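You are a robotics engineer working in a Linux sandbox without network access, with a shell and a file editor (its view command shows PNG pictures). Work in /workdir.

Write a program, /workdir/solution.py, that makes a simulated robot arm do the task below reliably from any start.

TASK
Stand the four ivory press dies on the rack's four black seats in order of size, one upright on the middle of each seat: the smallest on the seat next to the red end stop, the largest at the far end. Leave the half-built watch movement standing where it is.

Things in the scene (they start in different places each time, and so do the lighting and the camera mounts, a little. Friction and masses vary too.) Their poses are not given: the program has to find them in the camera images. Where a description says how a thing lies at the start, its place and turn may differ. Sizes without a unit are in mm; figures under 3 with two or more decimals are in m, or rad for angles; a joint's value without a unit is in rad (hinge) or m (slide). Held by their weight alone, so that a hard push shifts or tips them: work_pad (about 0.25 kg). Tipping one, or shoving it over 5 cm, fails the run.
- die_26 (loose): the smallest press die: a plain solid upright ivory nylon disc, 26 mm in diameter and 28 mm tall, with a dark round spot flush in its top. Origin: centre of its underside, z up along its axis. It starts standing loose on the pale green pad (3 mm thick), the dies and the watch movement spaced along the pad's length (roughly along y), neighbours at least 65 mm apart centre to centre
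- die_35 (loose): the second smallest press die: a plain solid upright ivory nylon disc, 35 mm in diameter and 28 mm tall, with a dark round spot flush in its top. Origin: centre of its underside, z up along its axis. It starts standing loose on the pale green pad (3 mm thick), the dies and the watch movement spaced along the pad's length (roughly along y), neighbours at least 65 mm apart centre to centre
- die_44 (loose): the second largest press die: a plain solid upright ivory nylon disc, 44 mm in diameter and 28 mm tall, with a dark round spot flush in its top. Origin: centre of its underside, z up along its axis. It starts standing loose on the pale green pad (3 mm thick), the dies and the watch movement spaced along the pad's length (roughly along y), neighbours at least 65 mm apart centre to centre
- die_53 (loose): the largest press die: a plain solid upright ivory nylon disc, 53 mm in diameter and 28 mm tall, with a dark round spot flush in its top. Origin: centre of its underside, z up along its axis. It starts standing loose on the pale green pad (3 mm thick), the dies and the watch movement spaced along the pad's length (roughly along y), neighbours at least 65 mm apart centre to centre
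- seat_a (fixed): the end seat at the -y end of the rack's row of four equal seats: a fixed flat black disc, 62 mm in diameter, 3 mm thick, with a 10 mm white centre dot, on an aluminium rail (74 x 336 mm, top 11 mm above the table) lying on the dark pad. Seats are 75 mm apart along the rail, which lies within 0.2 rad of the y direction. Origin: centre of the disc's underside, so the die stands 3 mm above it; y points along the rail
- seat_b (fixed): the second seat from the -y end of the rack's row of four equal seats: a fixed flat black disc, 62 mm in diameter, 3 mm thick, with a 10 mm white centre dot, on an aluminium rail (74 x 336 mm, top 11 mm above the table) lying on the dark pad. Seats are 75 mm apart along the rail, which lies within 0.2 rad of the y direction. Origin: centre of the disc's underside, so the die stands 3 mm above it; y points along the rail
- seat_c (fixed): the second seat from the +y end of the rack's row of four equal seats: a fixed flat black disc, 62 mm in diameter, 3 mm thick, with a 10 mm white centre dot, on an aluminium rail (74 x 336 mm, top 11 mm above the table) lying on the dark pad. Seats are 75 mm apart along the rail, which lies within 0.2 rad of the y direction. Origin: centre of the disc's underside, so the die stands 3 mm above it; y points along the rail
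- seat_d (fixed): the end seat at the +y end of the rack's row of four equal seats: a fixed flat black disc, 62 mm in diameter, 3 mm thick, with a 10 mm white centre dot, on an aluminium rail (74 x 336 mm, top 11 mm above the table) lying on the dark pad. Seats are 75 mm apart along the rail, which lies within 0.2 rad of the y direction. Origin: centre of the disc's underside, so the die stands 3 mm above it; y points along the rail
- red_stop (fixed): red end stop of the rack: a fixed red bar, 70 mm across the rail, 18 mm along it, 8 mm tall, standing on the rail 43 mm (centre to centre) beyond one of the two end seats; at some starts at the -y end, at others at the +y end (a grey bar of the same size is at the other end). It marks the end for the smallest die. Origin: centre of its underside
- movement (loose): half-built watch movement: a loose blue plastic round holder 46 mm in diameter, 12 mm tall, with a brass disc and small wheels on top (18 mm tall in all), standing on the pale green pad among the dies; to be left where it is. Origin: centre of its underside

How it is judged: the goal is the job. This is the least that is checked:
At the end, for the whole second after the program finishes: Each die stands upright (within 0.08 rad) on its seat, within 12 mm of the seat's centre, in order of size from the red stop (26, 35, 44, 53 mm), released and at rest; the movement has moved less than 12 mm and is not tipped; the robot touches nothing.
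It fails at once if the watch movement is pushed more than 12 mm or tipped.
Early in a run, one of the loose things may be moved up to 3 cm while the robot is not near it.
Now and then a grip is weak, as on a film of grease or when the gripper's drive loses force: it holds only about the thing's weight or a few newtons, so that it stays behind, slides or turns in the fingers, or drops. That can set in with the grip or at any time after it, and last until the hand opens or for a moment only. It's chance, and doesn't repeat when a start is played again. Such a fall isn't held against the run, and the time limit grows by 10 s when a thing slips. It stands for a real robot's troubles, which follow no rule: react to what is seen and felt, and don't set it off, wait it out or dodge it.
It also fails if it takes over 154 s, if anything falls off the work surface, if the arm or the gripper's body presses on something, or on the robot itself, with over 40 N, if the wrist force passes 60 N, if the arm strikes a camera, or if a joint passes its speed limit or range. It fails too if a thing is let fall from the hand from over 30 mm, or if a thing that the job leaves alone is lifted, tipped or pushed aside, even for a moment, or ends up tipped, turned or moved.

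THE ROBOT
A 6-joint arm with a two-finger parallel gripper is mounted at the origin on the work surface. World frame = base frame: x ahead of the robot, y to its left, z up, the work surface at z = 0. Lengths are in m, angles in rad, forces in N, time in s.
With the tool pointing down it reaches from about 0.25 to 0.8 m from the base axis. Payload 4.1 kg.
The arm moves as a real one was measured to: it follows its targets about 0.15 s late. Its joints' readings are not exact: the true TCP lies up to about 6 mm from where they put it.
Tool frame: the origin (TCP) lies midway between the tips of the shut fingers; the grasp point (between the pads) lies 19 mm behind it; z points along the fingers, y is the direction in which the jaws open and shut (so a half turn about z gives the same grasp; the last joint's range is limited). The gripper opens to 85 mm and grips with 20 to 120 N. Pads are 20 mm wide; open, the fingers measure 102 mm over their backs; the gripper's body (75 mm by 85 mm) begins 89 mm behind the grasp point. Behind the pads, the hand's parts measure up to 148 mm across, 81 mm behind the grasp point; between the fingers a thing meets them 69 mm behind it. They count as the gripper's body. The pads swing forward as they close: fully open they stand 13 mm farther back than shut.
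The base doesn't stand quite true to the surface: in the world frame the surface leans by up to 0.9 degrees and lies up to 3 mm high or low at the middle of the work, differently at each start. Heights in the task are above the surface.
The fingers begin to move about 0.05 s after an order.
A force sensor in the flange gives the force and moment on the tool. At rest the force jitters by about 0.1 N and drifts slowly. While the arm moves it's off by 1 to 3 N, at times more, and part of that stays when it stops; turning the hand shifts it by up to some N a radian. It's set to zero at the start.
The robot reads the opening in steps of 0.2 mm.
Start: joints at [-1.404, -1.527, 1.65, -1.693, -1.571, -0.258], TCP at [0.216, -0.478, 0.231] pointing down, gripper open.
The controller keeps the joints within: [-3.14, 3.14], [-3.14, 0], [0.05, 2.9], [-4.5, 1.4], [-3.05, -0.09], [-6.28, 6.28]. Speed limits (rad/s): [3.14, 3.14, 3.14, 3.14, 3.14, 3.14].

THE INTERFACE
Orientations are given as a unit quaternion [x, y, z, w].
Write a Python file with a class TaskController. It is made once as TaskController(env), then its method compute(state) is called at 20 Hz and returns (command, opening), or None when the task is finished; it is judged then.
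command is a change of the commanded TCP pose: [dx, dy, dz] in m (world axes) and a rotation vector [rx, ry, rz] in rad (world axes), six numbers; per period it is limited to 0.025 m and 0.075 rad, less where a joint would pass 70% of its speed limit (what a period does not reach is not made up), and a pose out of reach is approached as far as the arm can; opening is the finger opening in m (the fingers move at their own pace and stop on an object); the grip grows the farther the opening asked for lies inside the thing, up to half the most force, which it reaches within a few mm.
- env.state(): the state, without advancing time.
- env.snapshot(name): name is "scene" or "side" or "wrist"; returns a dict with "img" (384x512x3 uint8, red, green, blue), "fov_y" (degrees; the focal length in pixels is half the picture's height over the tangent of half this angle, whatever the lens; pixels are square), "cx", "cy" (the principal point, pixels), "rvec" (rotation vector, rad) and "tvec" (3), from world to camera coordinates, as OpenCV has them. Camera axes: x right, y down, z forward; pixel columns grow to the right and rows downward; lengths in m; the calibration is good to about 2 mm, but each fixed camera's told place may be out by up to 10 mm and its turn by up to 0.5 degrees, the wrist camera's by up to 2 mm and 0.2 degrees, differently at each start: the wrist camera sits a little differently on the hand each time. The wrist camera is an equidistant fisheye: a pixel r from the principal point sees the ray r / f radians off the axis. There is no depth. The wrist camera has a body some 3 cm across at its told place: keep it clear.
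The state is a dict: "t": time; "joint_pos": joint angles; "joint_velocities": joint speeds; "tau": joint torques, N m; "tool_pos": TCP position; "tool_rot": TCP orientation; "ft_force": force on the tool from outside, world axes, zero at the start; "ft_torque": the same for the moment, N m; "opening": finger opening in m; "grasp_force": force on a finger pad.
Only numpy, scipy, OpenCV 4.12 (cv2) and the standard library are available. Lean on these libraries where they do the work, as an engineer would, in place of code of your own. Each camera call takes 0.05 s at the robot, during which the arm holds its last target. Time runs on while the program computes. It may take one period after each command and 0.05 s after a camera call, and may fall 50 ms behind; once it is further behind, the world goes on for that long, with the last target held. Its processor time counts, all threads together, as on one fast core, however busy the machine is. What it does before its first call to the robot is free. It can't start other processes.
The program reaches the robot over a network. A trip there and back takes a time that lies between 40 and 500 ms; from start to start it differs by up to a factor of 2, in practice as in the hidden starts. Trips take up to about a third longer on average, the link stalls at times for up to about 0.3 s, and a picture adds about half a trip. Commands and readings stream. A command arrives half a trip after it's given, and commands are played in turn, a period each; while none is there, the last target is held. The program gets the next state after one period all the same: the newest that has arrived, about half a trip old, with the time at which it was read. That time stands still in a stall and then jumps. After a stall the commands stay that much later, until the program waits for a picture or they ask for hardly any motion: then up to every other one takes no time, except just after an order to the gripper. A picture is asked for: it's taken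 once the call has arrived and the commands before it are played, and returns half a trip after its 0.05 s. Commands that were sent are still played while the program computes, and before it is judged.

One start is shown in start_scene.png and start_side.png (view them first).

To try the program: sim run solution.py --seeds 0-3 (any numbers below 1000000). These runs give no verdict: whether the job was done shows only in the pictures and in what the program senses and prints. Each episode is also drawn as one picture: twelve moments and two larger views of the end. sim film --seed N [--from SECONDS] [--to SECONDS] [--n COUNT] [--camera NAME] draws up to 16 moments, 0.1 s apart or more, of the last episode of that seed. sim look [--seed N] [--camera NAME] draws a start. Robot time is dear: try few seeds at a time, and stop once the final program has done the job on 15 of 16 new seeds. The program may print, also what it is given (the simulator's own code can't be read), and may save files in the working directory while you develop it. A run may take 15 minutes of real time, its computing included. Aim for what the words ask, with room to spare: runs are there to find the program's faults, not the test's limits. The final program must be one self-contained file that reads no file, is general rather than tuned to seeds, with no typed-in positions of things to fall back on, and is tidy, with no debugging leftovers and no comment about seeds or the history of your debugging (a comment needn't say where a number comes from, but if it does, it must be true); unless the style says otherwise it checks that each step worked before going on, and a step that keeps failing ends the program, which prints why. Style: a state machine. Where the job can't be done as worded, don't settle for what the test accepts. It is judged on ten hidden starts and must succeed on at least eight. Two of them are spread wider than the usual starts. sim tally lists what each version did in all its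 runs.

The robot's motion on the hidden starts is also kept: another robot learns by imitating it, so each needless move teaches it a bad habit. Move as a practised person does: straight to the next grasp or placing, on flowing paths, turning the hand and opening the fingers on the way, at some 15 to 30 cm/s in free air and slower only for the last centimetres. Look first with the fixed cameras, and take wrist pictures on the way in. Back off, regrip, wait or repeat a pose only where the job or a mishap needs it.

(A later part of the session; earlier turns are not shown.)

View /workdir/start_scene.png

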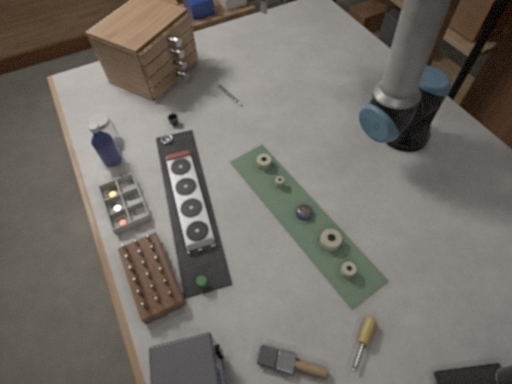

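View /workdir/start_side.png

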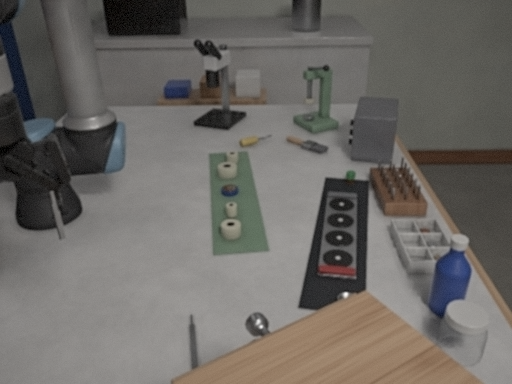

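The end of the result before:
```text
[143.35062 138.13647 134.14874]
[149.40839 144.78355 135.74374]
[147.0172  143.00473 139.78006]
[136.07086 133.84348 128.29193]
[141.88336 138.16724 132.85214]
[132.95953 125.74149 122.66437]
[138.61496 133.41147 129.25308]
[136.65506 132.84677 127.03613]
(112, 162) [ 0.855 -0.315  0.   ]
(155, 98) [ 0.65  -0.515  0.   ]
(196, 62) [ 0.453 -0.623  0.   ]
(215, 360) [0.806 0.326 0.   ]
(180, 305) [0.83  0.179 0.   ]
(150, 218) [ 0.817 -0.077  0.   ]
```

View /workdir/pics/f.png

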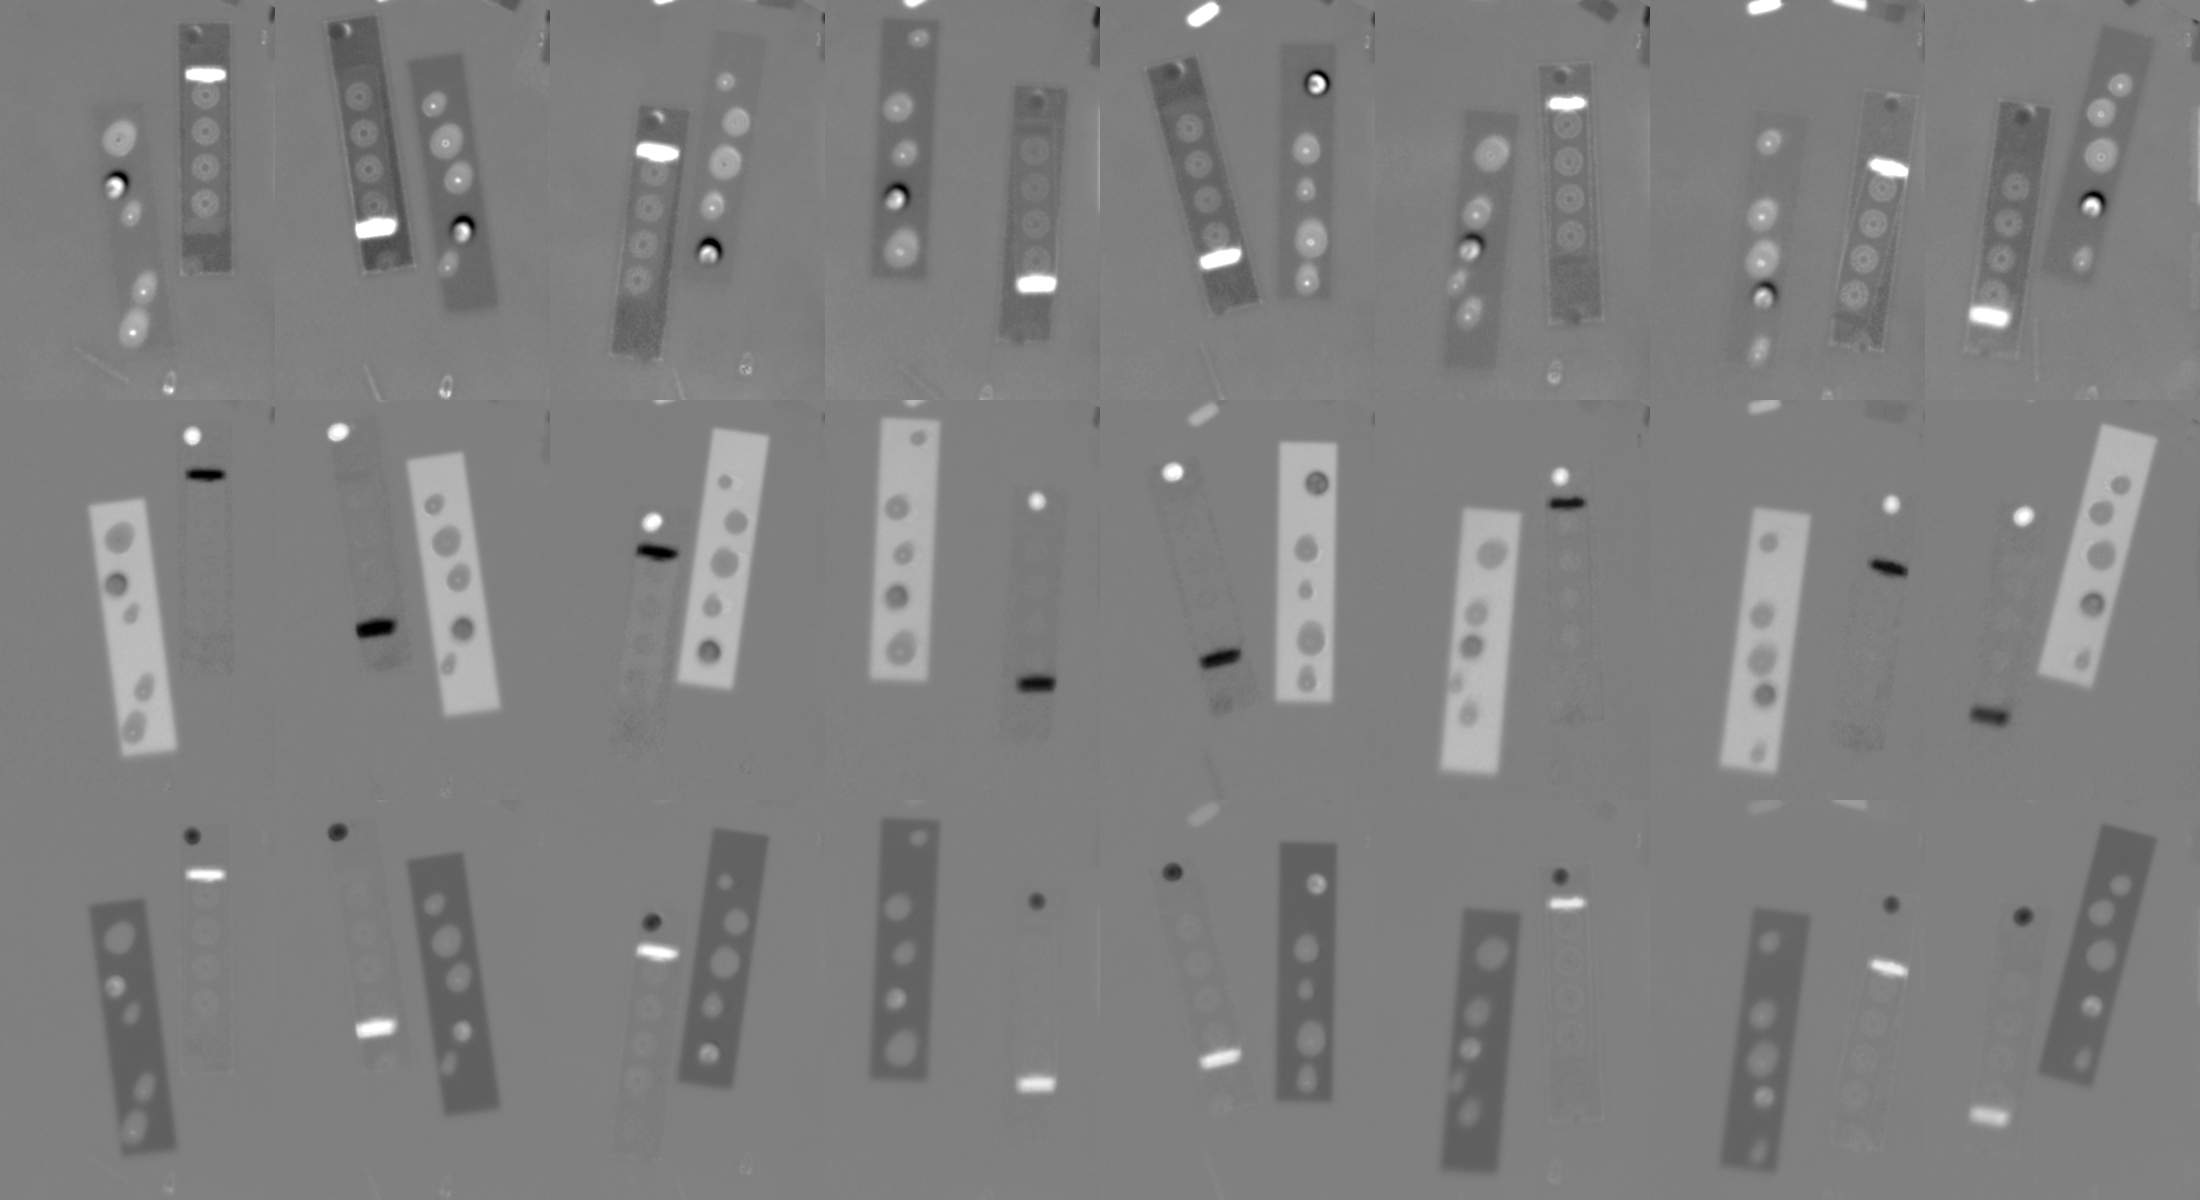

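```bash
cd /workdir; cat > core.py <<'E'
import cv2
import numpy as np
from scipy.ndimage import gaussian_filter1d, maximum_filter
from scipy.optimize import least_squares
from scipy.spatial.transform import Rotation

DT=0.05
DIAMETERS = (0.026, 0.035, 0.044, 0.053)
DIE_HEIGHT = 0.028
SPOT_SHARE = 0.38
PAD_TOP, SEAT_TOP = 0.003, 0.014
SEAT_PITCH = 0.075
SEAT_OFFSETS = SEAT_PITCH * (np.arange(4) - 1.5)
WORK_CENTRE, WORK_HALF = np.array([0.54, 0.0]), np.array([0.30, 0.44])
UP = np.array([0.0, 0.0, 1.0])

def unit(v):
    return v / np.linalg.norm(v)

class View:
    def __init__(self, shot, fisheye):
        self.img = shot["img"].astype(np.float32)
        self.rot = Rotation.from_rotvec(shot["rvec"]).as_matrix()
        self.origin = -self.rot.T @ shot["tvec"]
        self.focal = self.img.shape[0] / 2 / np.tan(np.radians(shot["fov_y"]) / 2)
        self.centre = np.array([shot["cx"], shot["cy"]])
        self.fisheye = fisheye
        rgb = self.img[::4, ::4].reshape(-1, 3)
        grey = rgb[rgb.sum(1) > np.percentile(rgb.sum(1),50)]
        level=np.median(grey.mean(1))
        self.img /= level*np.median(grey/grey.mean(1,keepdims=True),0)

    def project(self, points):
        q = (points - self.origin) @ self.rot.T
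        if self.fisheye:
            r = np.hypot(q[..., 0], q[..., 1]) + 1e-9
            scale = np.arctan2(r, q[..., 2]) / r
        else:
            scale = 1 / q[..., 2]
        return self.focal * q[..., :2] * scale[..., None] + self.centre

    def sample(self, points):
        return cv2.remap(self.img, self.project(points).astype(np.float32), None, cv2.INTER_LINEAR)

    def plan(self, centre, half, z, step):
        xs, ys = (np.arange(c - h, c + h, step) for c, h in zip(centre, np.broadcast_to(half, 2)))
        grid = np.stack(np.meshgrid(xs, ys, [z]), -1)[:, :, 0]
        return self.sample(grid), grid

def tint(rgb, a, b):
    return (rgb[..., a] - rgb[..., b]) / (rgb.mean(-1) + 0.1)

def disc_template(radii, levels, step):
    n = int(radii[-1] / step)
    r = step * np.hypot(*np.mgrid[-n:n + 1, -n:n + 1])
    img = np.array(levels, np.float32)[np.searchsorted(radii[:-1], r)]
    return cv2.GaussianBlur(img, (0, 0), 0.8)

def match(img, template):
    n = template.shape[0] // 2
    return np.pad(cv2.matchTemplate(img, template, cv2.TM_CCOEFF_NORMED), n)

def edge_circle(view, centre, radii, sign, angles):
    """"""
    dirs = np.stack([np.cos(angles), np.sin(angles), 0 * angles], -1)
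    profile = view.sample(centre + dirs[:, None] * radii[:, None])[..., 0]
    slope = sign * gaussian_filter1d(profile, 0.0008 / (radii[1] - radii[0]), axis=1, order=1, mode="nearest")
    peak = slope.max(1, keepdims=True)
    near = np.abs(radii - radii[slope.argmax(1)][:, None]) < 0.003
    weight = np.clip(slope - 0.5 * peak, 0, None) * near + 1e-12
    return (weight @ radii) / weight.sum(1), dirs

def centre_on(view, centre, radius, sign):
    angles = np.linspace(0, 2 * np.pi, 32, endpoint=False)
    for _ in range(2):
        r, dirs = edge_circle(view, centre, np.arange(0.3 * radius, 1.8 * radius, 0.00025), sign, angles)
        shift = 2 * (r @ dirs) / len(r)
        centre = centre + shift
    return centre, r.mean(), np.std(r - dirs @ shift)

def find_tops(view, centre, half, z, step):
    img, grid = view.plan(centre, half, z, step)
    red = np.ascontiguousarray(img[..., 0])
    scores = np.array([match(red, disc_template([SPOT_SHARE * d / 2, d / 2, d / 2 + 0.003], [0, 1, 0.5], step)) for d in DIAMETERS])
    best = scores.max(0)
    out = []
    for i, j in np.argwhere((best > 0.5) & (best == maximum_filter(best, int(0.02 / step)))):
        d = DIAMETERS[scores[:, i, j].argmax()]
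        c, spot, rough = centre_on(view, grid[i, j], SPOT_SHARE * d / 2, 1)
        away = np.arctan2(*(c - view.origin)[1::-1])
        r, dirs = edge_circle(view, c, np.arange(spot + 0.003, 3.6 * spot + 0.002, 0.00025), -1, away + np.linspace(-1.5, 1.5, 25))
        rim = np.median(r)
        ring = view.sample(c + np.concatenate([dirs, -dirs])[None] * (spot + rim) / 2)[0]
        out.append((c, best[i, j], d, 2*spot, rough, 2 * rim, np.median(abs(r-rim)), np.median(tint(ring, 0, 2)), np.median(tint(ring, 0, 1)), ring[:,0].min()))
    return out

def find_rack(view):
    step = 0.002
    img, grid = view.plan(WORK_CENTRE, WORK_HALF, SEAT_TOP, step)
    score = match(img.mean(-1), disc_template([0.005, 0.02], [1, 0], step))
    dots = np.argwhere((score > 0.4) & (score == maximum_filter(score, 9)))
    wide = maximum_filter(score, 3)
    best=None
    angles = np.linspace(-0.35, 0.35, 71)
    along = np.stack([np.sin(angles), np.cos(angles)], -1)
    pts = dots[:, None, None, ::-1] + along[None, :, None] * (np.arange(4) * SEAT_PITCH / step)[:, None]
    total = cv2.remap(wide, pts.reshape(-1, 4, 2).astype(np.float32), None, cv2.INTER_LINEAR)
    k = total.sum(1).argmax()
    seats = np.array([centre_on(view, grid[0, 0] + step * np.append(p, 0), 0.005, -1)[0] for p in pts.reshape(-1, 4, 2)[k]])
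    u = unit(seats[3] - seats[0])
    red = [tint(view.sample((e + np.linspace(-.02, .02, 9)[:, None] * np.cross(u, UP) + 0.005 * UP)[None]), 0, 1).mean() for e in (seats[0] - 0.043 * u, seats[3] + 0.043 * u)]
    return seats, total[k], red
E
cat > t2.py <<'E'
from core import *
import pickle,glob,time
np.set_printoptions(precision=3,suppress=True,linewidth=200)
for f in sorted(glob.glob('data/p_*')):
    v=View(pickle.load(open(f,'rb'))['scene'],False);t=time.process_time()
    o=find_tops(v,WORK_CENTRE,WORK_HALF,.031,.002);r=find_rack(v);print(time.process_time()-t)
    for a in o: 
        if a[1]>.6:print(a[0],np.array(a[1:])*[1,1e3,1e3,1e3,1e3,1e3,1,1,1])
    print(r[0][0],np.linalg.norm(np.diff(r[0],axis=0),axis=1),r[1],r[2])
E
python3 t2.py
```

```text
0.047377106
[ 0.515 -0.264  0.031] [ 0.867 44.    11.995  0.663 41.224  0.322  0.076 -0.004  0.924]
[ 0.536 -0.183  0.031] [ 0.82  35.    10.035  0.402 33.497  0.231  0.063 -0.019  0.946]
[ 0.51  -0.033  0.031] [ 0.785 26.     8.218  0.343 24.946  0.246  0.057 -0.027  0.949]
[0.487 0.12  0.031] [ 0.895 53.    19.187  0.266 51.197  0.194  0.077  0.003  1.102]
[0.634 0.332 0.031] [ 0.604 26.    11.242  0.738 27.861  1.728 -0.068 -0.303  0.457]
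[ 0.658 -0.016  0.014] [0.074 0.074 0.074] [0.932 0.938 0.918 0.84 ] [np.float32(-0.0066856644), np.float32(0.6965745)]
0.03970697600000006
[ 0.595 -0.135  0.031] [ 0.747 26.     8.515  0.3   26.335  0.323  0.026 -0.032  0.973]
[0.616 0.04  0.031] [ 0.877 44.    13.608  0.255 42.386  0.183  0.047 -0.004  1.15 ]
[0.591 0.114 0.031] [ 0.927 53.    17.876  0.169 51.619  0.21   0.053 -0.001  1.159]
[0.566 0.189 0.031] [ 0.849 35.    10.904  0.161 33.524  0.103  0.037 -0.011  1.145]
[ 0.441 -0.02   0.014] [0.075 0.074 0.074] [0.901 0.918 0.916 0.928] [np.float32(0.7128141), np.float32(-0.0032773193)]
0.03947724599999991
[ 0.574 -0.015  0.031] [ 0.848 35.    10.151  0.237 33.662  0.213  0.068 -0.007  1.014]
[0.598 0.072 0.031] [ 0.918 53.    18.428  0.219 51.613  0.34   0.081  0.006  1.043]
[0.621 0.154 0.031] [ 0.9   44.    15.33   0.188 42.204  0.393  0.075  0.002  1.065]
[0.599 0.236 0.031] [ 0.846 26.     8.505  0.138 24.864  0.108  0.055 -0.015  1.014]
[ 0.417 -0.173  0.014] [0.074 0.075 0.074] [0.888 0.89  0.91  0.906] [np.float32(-0.01907765), np.float32(0.67902607)]
0.03743244400000001
[ 0.4   -0.103  0.031] [ 0.919 53.    18.02   0.488 52.275  0.546  0.052  0.001  1.123]
[0.405 0.089 0.031] [ 0.874 35.    11.013  0.256 33.955  0.396  0.04  -0.011  1.09 ]
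[0.392 0.183 0.031] [ 0.929 44.    15.116  0.318 43.577  0.25   0.045 -0.005  1.133]
[0.434 0.323 0.031] [ 0.852 26.     8.355  0.175 25.574  0.316  0.031 -0.018  1.019]
[ 0.671 -0.133  0.014] [0.075 0.075 0.075] [0.9   0.938 0.942 0.94 ] [np.float32(0.5415742), np.float32(-0.015840279)]
0.040753797000000036
[ 0.663 -0.165  0.031] [ 0.84  35.    10.532  0.496 33.897  0.347  0.057 -0.007  0.947]
[ 0.671 -0.083  0.031] [ 0.925 53.    17.917  0.249 51.96   0.305  0.071  0.006  1.063]
[0.66  0.017 0.031] [ 0.81  26.     8.398  0.227 25.765  0.289  0.045 -0.019  0.961]
[0.662 0.099 0.031] [ 0.898 44.    14.706  0.151 43.194  0.286  0.064  0.002  1.099]
[ 0.475 -0.081  0.014] [0.075 0.075 0.075] [0.899 0.916 0.924 0.924] [np.float32(0.5556947), np.float32(-0.012526874)]
0.03755687600000002
[ 0.435 -0.233  0.031] [ 0.887 35.    11.656  0.511 33.553  0.435  0.037 -0.046  0.838]
[ 0.41  -0.172  0.031] [ 0.699 26.     8.809  0.253 26.034  0.485  0.032 -0.043  0.843]
[ 0.452 -0.029  0.031] [ 0.921 44.    14.258  0.513 42.336  0.306  0.049 -0.029  0.839]
[0.481 0.089 0.031] [ 0.941 53.    19.354  0.309 51.606  0.523  0.059 -0.016  0.762]
[ 0.638 -0.083  0.014] [0.075 0.076 0.075] [0.925 0.924 0.935 0.948] [np.float32(-0.02192073), np.float32(0.50912654)]
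0.03798764399999999
[ 0.465 -0.31   0.031] [ 0.782 26.     8.333  0.426 28.121  0.18   0.054 -0.038  0.732]
[ 0.472 -0.125  0.031] [ 0.954 53.    17.961  0.51  51.063  0.316  0.073 -0.002  0.791]
[ 0.473 -0.034  0.031] [ 0.938 44.    14.42   0.391 42.736  0.505  0.071 -0.004  0.777]
[0.487 0.114 0.031] [ 0.921 35.    11.098  0.319 34.838  0.178  0.058 -0.011  0.982]
[ 0.657 -0.202  0.014] [0.074 0.076 0.075] [0.882 0.92  0.914 0.94 ] [np.float32(-0.018716013), np.float32(0.5375422)]
0.040103194999999925
[ 0.564 -0.125  0.031] [ 0.742 26.     8.117  0.199 26.655  0.424  0.033 -0.026  0.966]
[0.602 0.087 0.031] [ 0.914 53.    19.001  0.154 51.608  0.371  0.063  0.004  1.098]
[0.602 0.173 0.031] [ 0.901 44.    15.016  0.218 42.91   0.261  0.059  0.002  1.101]
[0.64  0.228 0.031] [ 0.901 35.    12.108  0.129 34.5    0.234  0.052 -0.004  1.092]
[ 0.381 -0.201  0.014] [0.074 0.074 0.074] [0.809 0.91  0.899 0.866] [np.float32(0.3652709), np.float32(-0.02865122)]
```

```bash
cd /workdir; cat > p2tail.py <<'E'

import pickle,time
def hand(yaw): return Rotation.from_euler('z',yaw)*Rotation.from_matrix([[0,-1,0],[-1,0,0],[0,0,-1]])
def rounded(points, radius):
    points=np.array(points); s=np.linspace(0,1,15)[:,None]; out=[points[:1]]
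    for a,b,c in zip(points,points[1:],points[2:]):
        p=b+unit(a-b)*min(radius,np.linalg.norm(a-b)*.5);q=b+unit(c-b)*min(radius,np.linalg.norm(c-b)*.5)
        out.append((1-s)**2*p+2*s*(1-s)*b+s*s*q)
    return np.vstack(out+[points[-1:]])
def timed(path,vmax,v1=0):
    s=np.r_[0,np.cumsum(np.linalg.norm(np.diff(path,axis=0),axis=1))]
    u=np.linspace(0,s[-1],200);a=.6
    v=np.minimum(vmax,np.minimum(np.sqrt(2*a*u+1e-4),np.sqrt(2*a*(u[-1]-u)+v1**2+1e-4)))
    t=np.r_[0,np.cumsum(np.diff(u)*2/(v[1:]+v[:-1]))]
    k=np.interp(np.linspace(0,t[-1],int(np.ceil(t[-1]/DT))+1)[1:],t,u)
    return np.stack([np.interp(k,s,path[:,i]) for i in range(3)],1)
class TaskController:
    def __init__(s,env):
        s.env=env;s.g=None;s.log=[];s.pics=[];s.open=.085
    def compute(s,st):
        s.st=st
        if s.g is None: s.pos=st['tool_pos'].copy();s.rot=Rotation.from_quat(st['tool_rot']);s.g=s.run()
        c=next(s.g,None); s.log.append((st,s.pos.copy(),s.open))
        if c is None: pickle.dump((s.log,s.pics),open('data/q_%d.pkl'%time.time_ns(),'wb'))
        return c
    def look(s,n,tag):
        sh=s.env.snapshot(n);s.pics.append((n,tag,sh,len(s.log),s.pos.copy()));return View(sh,n=='wrist')
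    def go(s,pts,vmax,rot=None,v1=0):
        P=timed(rounded([s.pos]+pts,.04),vmax,v1);rv=np.zeros(3) if rot is None else (rot*s.rot.inv()).as_rotvec()
        w=np.sin(np.linspace(0,np.pi,len(P)+2)[1:-1]);w/=w.sum()
        for p,k in zip(P,w):
            d=p-s.pos;s.pos=p;s.rot=Rotation.from_rotvec(rv*k)*s.rot
            yield np.r_[d,rv*k],s.open
    def wait(s,n):
        for _ in range(n): yield np.zeros(6),s.open
    def run(s):
        v=s.look('scene','s')
        dies=sorted(sorted(find_tops(v,WORK_CENTRE,WORK_HALF,.031,.002),key=lambda a:-a[1])[:4],key=lambda a:a[5])
        seats,_,red=find_rack(v)
        if red[1]>red[0]: seats=seats[::-1]
        for i in range(4):
            c=dies[i][0];D=DIAMETERS[i];s.open=min(.085,D+.026)
            if i==0:
                m=c+[-.03,-.08,.11]
                yield from s.go([m],.28,hand(0),.05); s.look('wrist','far')
                yield from s.go([c+.05*UP],.28,hand(0),.08)
            else: yield from s.go([s.pos+.06*UP,c+.05*UP],.28,hand(0),.08)
            s.look('wrist','die%d moving'%i);yield from s.wait(8);v=s.look('wrist','die%d'%i)
            c=max(find_tops(v,c[:2],.07,.031,.001),key=lambda a:a[1]-5*abs(a[2]-D)*10)[0]
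            yield from s.go([c+.012*UP,c-.019*UP],.12)
            yield from s.wait(6);s.look('wrist','pre%d'%i)
            s.open=D-.008
            yield from s.wait(16);s.look('wrist','grip%d'%i)
            t=seats[i]
            yield from s.go([s.pos+.055*UP,t+.053*UP],.25,None,.05);s.look('wrist','seat%d'%i)
            yield from s.go([t+.019*UP],.12,None,.01)
            yield from s.wait(8);f0=s.st['ft_force'][2]
            for k in range(70):
                if s.st['ft_force'][2]-f0>2:break
                s.pos=s.pos-.0003*UP;yield np.r_[0,0,-.0003,0,0,0],s.open
            yield from s.wait(8);s.look('wrist','down%d'%i)
            s.open=min(.085,D+.02);yield from s.wait(10);s.look('wrist','rel%d'%i)
        yield from s.go([s.pos+.07*UP],.2);s.look('wrist','end');s.look('scene','end')
E
cat core.py p2tail.py > p2.py; sim run p2.py --seeds 0-2
```

```text
seed 0: ran (50.88 s)
  peaks (forces smoothed over 0.04 s; joint_speed as a share of its limit): {'wrist_N': 26.97, 'joint_speed': 0.33}
seed 1: ran (49.96 s)
  peaks (forces smoothed over 0.04 s; joint_speed as a share of its limit): {'wrist_N': 54.29, 'joint_speed': 0.28}
seed 2: ran (48.6 s)
  peaks (forces smoothed over 0.04 s; joint_speed as a share of its limit): {'wrist_N': 27.48, 'joint_speed': 0.28}
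seed 0 drawn, picture: /workdir/pics/film_11_0.png
seed 1 drawn, picture: /workdir/pics/film_11_1.png
seed 2 drawn, picture: /workdir/pics/film_11_2.png
3 run
```

View /workdir/pics/film_11_1.png

```bash
cd /workdir; cat > t3.py <<'E'
from core import *
import pickle,glob,time
np.set_printoptions(precision=2,suppress=True,linewidth=200)
for n,f in enumerate(sorted(glob.glob('data/q_*'))):
    log,pics=pickle.load(open(f,'rb'))
    W=[p for p in pics if p[0]=='wrist']
    ims=[cv2.putText(p[2]['img'].copy(),p[1],(5,20),0,.7,(255,0,0),2) for p in W if p[1][:3] in('far','gri','sea','rel','end') or (p[1][:3]=='die' and 'mov' in p[1])]
    ims=ims[:9]+ims[-7:]
    cv2.imwrite('pics/w%d.png'%n,np.vstack([np.hstack(ims[4*i:4*i+4]) for i in range(4)])[...,::-1])
    for p in W:
        if p[1].startswith('down'):
            k=p[3];print(n,p[1]);
            print(' z',np.array([l[0]['tool_pos'][2] for l in log[k-14:k+12]])*1e3)
            print(' c',np.array([l[1][2] for l in log[k-14:k+12]])*1e3)
            print(' f',np.array([l[0]['ft_force'][2] for l in log[k-14:k+12]]))
    k=[p for p in W if p[1]=='pre0'][0][3]
    for key in('t','opening','grasp_force'):print(key,np.array([l[0][key] for l in log[k-1:k+20]])*(1e3 if key=='opening' else 1))
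E
python3 t3.py
```

View /workdir/pics/w0.png

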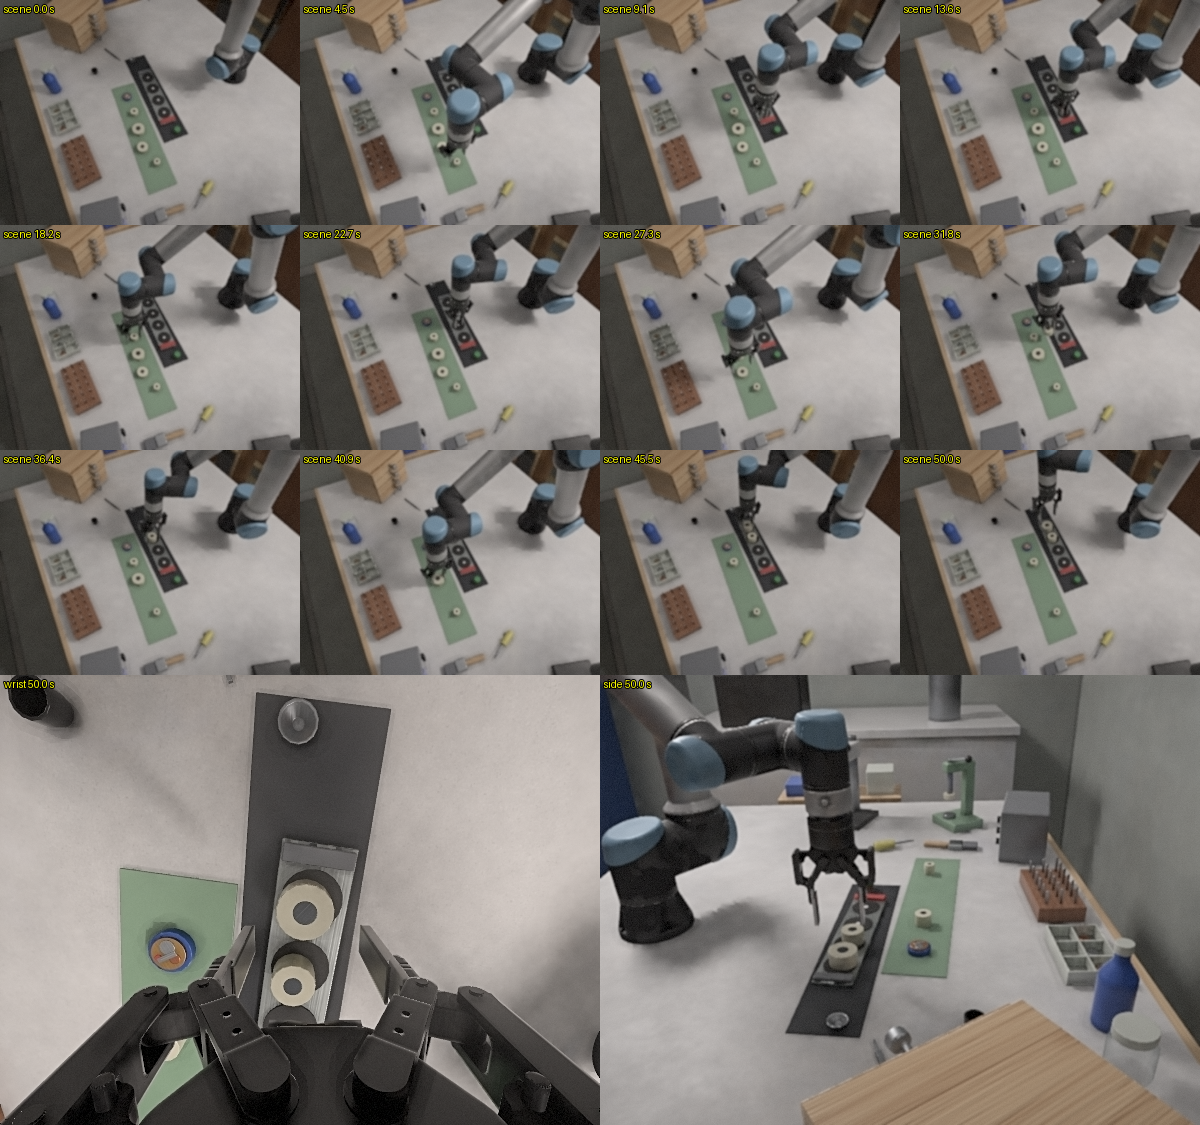

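```text
0 down0
 z [22.95 22.64 22.29 21.99 21.76 21.39 21.17 21.12 21.11 21.02 21.   20.97 20.99 20.96 20.99 20.97 20.95 20.98 20.94 20.42 19.91 19.68 19.56 19.53 19.54 19.52]
 c [21.   20.7  20.4  20.1  19.8  19.5  19.5  19.5  19.5  19.5  19.5  19.5  19.5  19.5  19.5  19.5  19.5  19.5  19.5  19.5  19.5  19.5  19.5  19.5  20.98 23.46]
 f [-0.32  0.09 -0.27 -0.03 -0.25 -0.1   4.22  7.71 10.25 13.7  16.1  17.26 17.44 18.42 18.16 18.29 18.28 18.35  7.75  4.12 -0.06 -0.28 -0.1   0.2  -0.16 -0.23]
0 down1
 z [26.08 25.86 25.64 25.36 25.   24.71 24.58 24.53 24.47 24.41 24.37 24.33 24.27 24.22 24.18 24.16 24.14 24.17 23.94 22.67 21.97 21.72 21.65 21.63 21.61 21.59]
 c [23.1  22.8  22.5  22.2  21.9  21.6  21.6  21.6  21.6  21.6  21.6  21.6  21.6  21.6  21.6  21.6  21.6  21.6  21.6  21.6  21.6  21.6  21.6  21.6  23.1  25.51]
 f [-0.21 -0.5  -0.36 -0.46 -0.43 -0.33  3.51  6.3   8.39 11.42 13.45 16.46 19.46 21.44 24.4  26.51 26.56 26.51 10.46  0.17  0.04  0.4   0.22  0.35  0.02 -0.01]
0 down2
 z [26.3  26.02 25.61 25.35 24.97 24.76 24.38 24.31 24.28 24.2  24.19 24.14 24.14 24.13 24.15 24.1  24.15 24.12 23.9  23.23 22.93 22.83 22.84 22.79 22.83 22.8 ]
 c [24.3  24.   23.7  23.4  23.1  22.8  22.8  22.8  22.8  22.8  22.8  22.8  22.8  22.8  22.8  22.8  22.8  22.8  22.8  22.8  22.8  22.8  22.8  22.8  24.17 26.62]
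 f [-0.4  -0.47 -0.58 -0.4  -0.83 -0.71  2.48  4.48  7.04  9.34 12.02 13.15 13.56 13.88 14.04 14.07 14.17 14.2  -0.33 -0.07  0.19  0.48 -0.02  0.29  0.18  0.28]
0 down3
 z [29.44 29.18 28.89 28.65 28.27 28.   27.82 27.77 27.72 27.69 27.64 27.6  27.6  27.61 27.58 27.6  27.58 27.6  27.52 26.54 26.2  26.17 26.15 26.13 26.11 26.13]
 c [27.6  27.3  27.   26.7  26.4  26.1  26.1  26.1  26.1  26.1  26.1  26.1  26.1  26.1  26.1  26.1  26.1  26.1  26.1  26.1  26.1  26.1  26.1  26.1  27.22 29.62]
 f [-1.37 -1.44 -1.47 -0.98 -1.26 -1.1   2.68  4.84  8.51 10.89 14.06 15.56 15.66 16.02 16.04 16.17 16.63 16.26  0.68 -0.06 -0.05  0.57  0.11  0.18  0.15  0.58]
t [6.28 6.33 6.62 6.67 6.72 6.77 6.82 6.88 6.92 6.96 7.02 7.07 7.12 7.17 7.22 7.28 7.33 7.38 7.67 7.72 7.78]
opening [52.08 52.08 52.08 52.08 52.08 50.61 43.68 34.86 28.56 22.68 21.   21.   21.   21.   21.   21.   21.   21.   21.   21.   21.  ]
grasp_force [ 0.    0.    0.    0.    0.    0.    0.    0.    2.57 34.55 62.74 62.67 62.66 62.66 62.66 62.65 62.65 62.65 62.65 62.65 62.65]
1 down0
 z [23.05 22.75 22.44 22.16 21.8  21.53 21.39 21.36 21.3  21.24 21.18 21.16 21.1  21.12 21.11 21.09 21.14 21.11 21.09 20.89 20.26 19.82 19.42 19.27 19.26 19.25]
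 c [20.7  20.4  20.1  19.8  19.5  19.2  19.2  19.2  19.2  19.2  19.2  19.2  19.2  19.2  19.2  19.2  19.2  19.2  19.2  19.2  19.2  19.2  19.2  19.2  20.75 23.13]
 f [ 0.43  0.26  0.25  0.5   0.13  1.93  5.84  8.61 11.94 15.95 18.84 22.29 23.48 24.31 24.33 24.45 24.59 24.85 16.47 12.65  7.73  0.57  0.04  0.49  0.65  0.31]
1 down1
 z [30.05 29.89 29.48 29.2  28.95 28.62 28.39 28.29 28.33 28.24 28.22 28.2  28.16 28.17 28.15 28.18 28.19 28.15 28.1  27.29 26.93 26.74 26.73 26.73 26.71 26.74]
 c [28.2  27.9  27.6  27.3  27.   26.7  26.7  26.7  26.7  26.7  26.7  26.7  26.7  26.7  26.7  26.7  26.7  26.7  26.7  26.7  26.7  26.7  26.7  26.7  28.26 30.63]
 f [-0.34  0.02 -0.33 -0.32 -0.13 -0.38  2.72  5.8   7.54 10.62 13.14 14.65 15.33 15.28 15.44 15.5  15.68 15.67  5.   -0.17  0.12  0.18  0.31  0.28  0.37  0.33]
1 down2
 z [30.24 29.96 29.61 29.4  29.   28.74 28.45 28.43 28.37 28.35 28.28 28.22 28.23 28.23 28.24 28.24 28.24 28.19 28.16 27.27 26.87 26.78 26.71 26.74 26.78 26.73]
 c [28.2  27.9  27.6  27.3  27.   26.7  26.7  26.7  26.7  26.7  26.7  26.7  26.7  26.7  26.7  26.7  26.7  26.7  26.7  26.7  26.7  26.7  26.7  26.7  27.88 30.46]
 f [ 0.31 -0.04 -0.22 -0.5  -0.39 -0.4   3.29  6.02  8.16 11.12 13.43 15.57 16.55 16.31 16.5  16.66 16.59 16.46  1.94 -0.67  0.07 -0.02  0.25  0.15  0.14 -0.18]
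1 down3
 z [26.3  26.11 25.78 25.5  25.2  24.97 24.66 24.58 24.55 24.51 24.47 24.4  24.36 24.32 24.33 24.3  24.29 24.28 24.3  23.39 22.75 22.75 22.24 22.19 22.23 22.19]
 c [23.7  23.4  23.1  22.8  22.5  22.2  22.2  22.2  22.2  22.2  22.2  22.2  22.2  22.2  22.2  22.2  22.2  22.2  22.2  22.2  22.2  22.2  22.2  22.2  23.32 25.72]
 f [-0.94 -1.26 -1.   -1.01 -1.08 -1.11  1.85  4.8   7.93 10.97 14.13 16.45 19.72 22.24 22.99 23.86 23.83 23.71  8.57 -0.04 -0.67 -0.67  0.06 -0.11  0.28  0.02]
t [5.2  5.24 5.55 5.61 5.66 5.71 5.76 5.82 5.86 5.9  5.95 6.01 6.06 6.12 6.16 6.22 6.27 6.31 6.62 6.67 6.72]
opening [52.08 52.08 52.08 52.08 52.08 50.61 43.68 34.86 28.56 22.68 20.37 20.37 20.37 20.37 22.26 24.36 24.78 24.78 24.78 24.78 24.78]
grasp_force [ 0.    0.    0.    0.    0.    0.    0.    0.    0.   26.78 60.13 60.17 60.17 60.31 36.29  4.35  1.03  0.67  0.52  0.58  0.6 ]
2 down0
 z [19.81 19.54 19.22 18.92 18.66 18.41 18.05 17.97 17.92 17.88 17.79 17.79 17.76 17.76 17.78 17.76 17.76 17.77 17.77 17.74 17.4  16.94 16.38 16.25 16.21 16.19]
 c [17.7  17.4  17.1  16.8  16.5  16.2  16.2  16.2  16.2  16.2  16.2  16.2  16.2  16.2  16.2  16.2  16.2  16.2  16.2  16.2  16.2  16.2  16.2  16.2  17.47 20.16]
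 f [ 0.53  0.32  0.37  0.37  0.33  0.36  7.48 16.22 23.4  30.95 38.33 42.37 45.88 46.88 47.19 47.61 47.61 47.44 47.81  7.96  5.58  1.26  0.68  0.28  0.35  0.05]
2 down1
 z [19.51 19.22 18.91 18.58 18.31 18.02 17.76 17.66 17.6  17.54 17.48 17.44 17.44 17.44 17.45 17.45 17.47 17.45 17.45 17.19 16.61 16.12 16.   15.92 15.92 15.89]
 c [17.4  17.1  16.8  16.5  16.2  15.9  15.9  15.9  15.9  15.9  15.9  15.9  15.9  15.9  15.9  15.9  15.9  15.9  15.9  15.9  15.9  15.9  15.9  15.9  17.21 19.76]
 f [ 0.29  0.33  0.19  0.06  0.23  0.16  6.99 16.61 24.77 32.65 40.76 46.34 48.47 49.68 50.06 50.69 50.83 50.49 50.68  4.41  0.29  0.41  0.47  0.19  0.53  0.56]
2 down2
 z [26.35 26.06 25.77 25.46 25.16 24.8  24.57 24.53 24.42 24.42 24.32 24.27 24.25 24.29 24.28 24.26 24.28 24.26 24.28 23.57 23.09 22.87 22.83 22.82 22.81 22.81]
 c [24.3  24.   23.7  23.4  23.1  22.8  22.8  22.8  22.8  22.8  22.8  22.8  22.8  22.8  22.8  22.8  22.8  22.8  22.8  22.8  22.8  22.8  22.8  22.8  24.09 26.65]
 f [-0.71 -0.59 -0.6  -0.8  -0.54 -0.29  4.61  9.83 14.95 19.24 25.17 28.23 29.93 30.48 30.99 31.32 31.03 31.18 31.31  0.59  0.01 -0.02  0.26  0.43  0.26  0.25]
2 down3
 z [26.65 26.36 26.07 25.84 25.45 25.17 25.06 24.99 24.91 24.88 24.83 24.8  24.79 24.77 24.8  24.78 24.78 24.78 24.76 23.93 23.41 23.18 23.14 23.11 23.11 23.12]
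 c [24.6  24.3  24.   23.7  23.4  23.1  23.1  23.1  23.1  23.1  23.1  23.1  23.1  23.1  23.1  23.1  23.1  23.1  23.1  23.1  23.1  23.1  23.1  23.1  24.22 26.62]
 f [-0.64 -0.64 -0.55 -0.59 -0.48 -0.63  7.65 13.25 17.73 23.17 28.06 30.73 32.2  32.77 33.33 33.61 33.56 33.61 33.69 -0.33 -0.19  0.39  0.48  0.16  0.26  0.44]
t [6.26 6.31 6.65 6.7  6.75 6.8  6.85 6.9  6.95 7.   7.05 7.09 7.15 7.2  7.25 7.3  7.34 7.41 7.75 7.8  7.85]
opening [52.08 52.08 52.08 52.08 52.08 52.08 45.99 38.64 31.08 23.73 20.37 20.37 20.37 20.37 21.   23.94 24.57 24.57 24.57 24.57 24.57]
grasp_force [ 0.    0.    0.    0.    0.    0.    0.    0.    0.   12.47 60.45 60.42 60.42 60.52 54.13  9.3   1.47  1.47  1.81  1.81  1.81]
```

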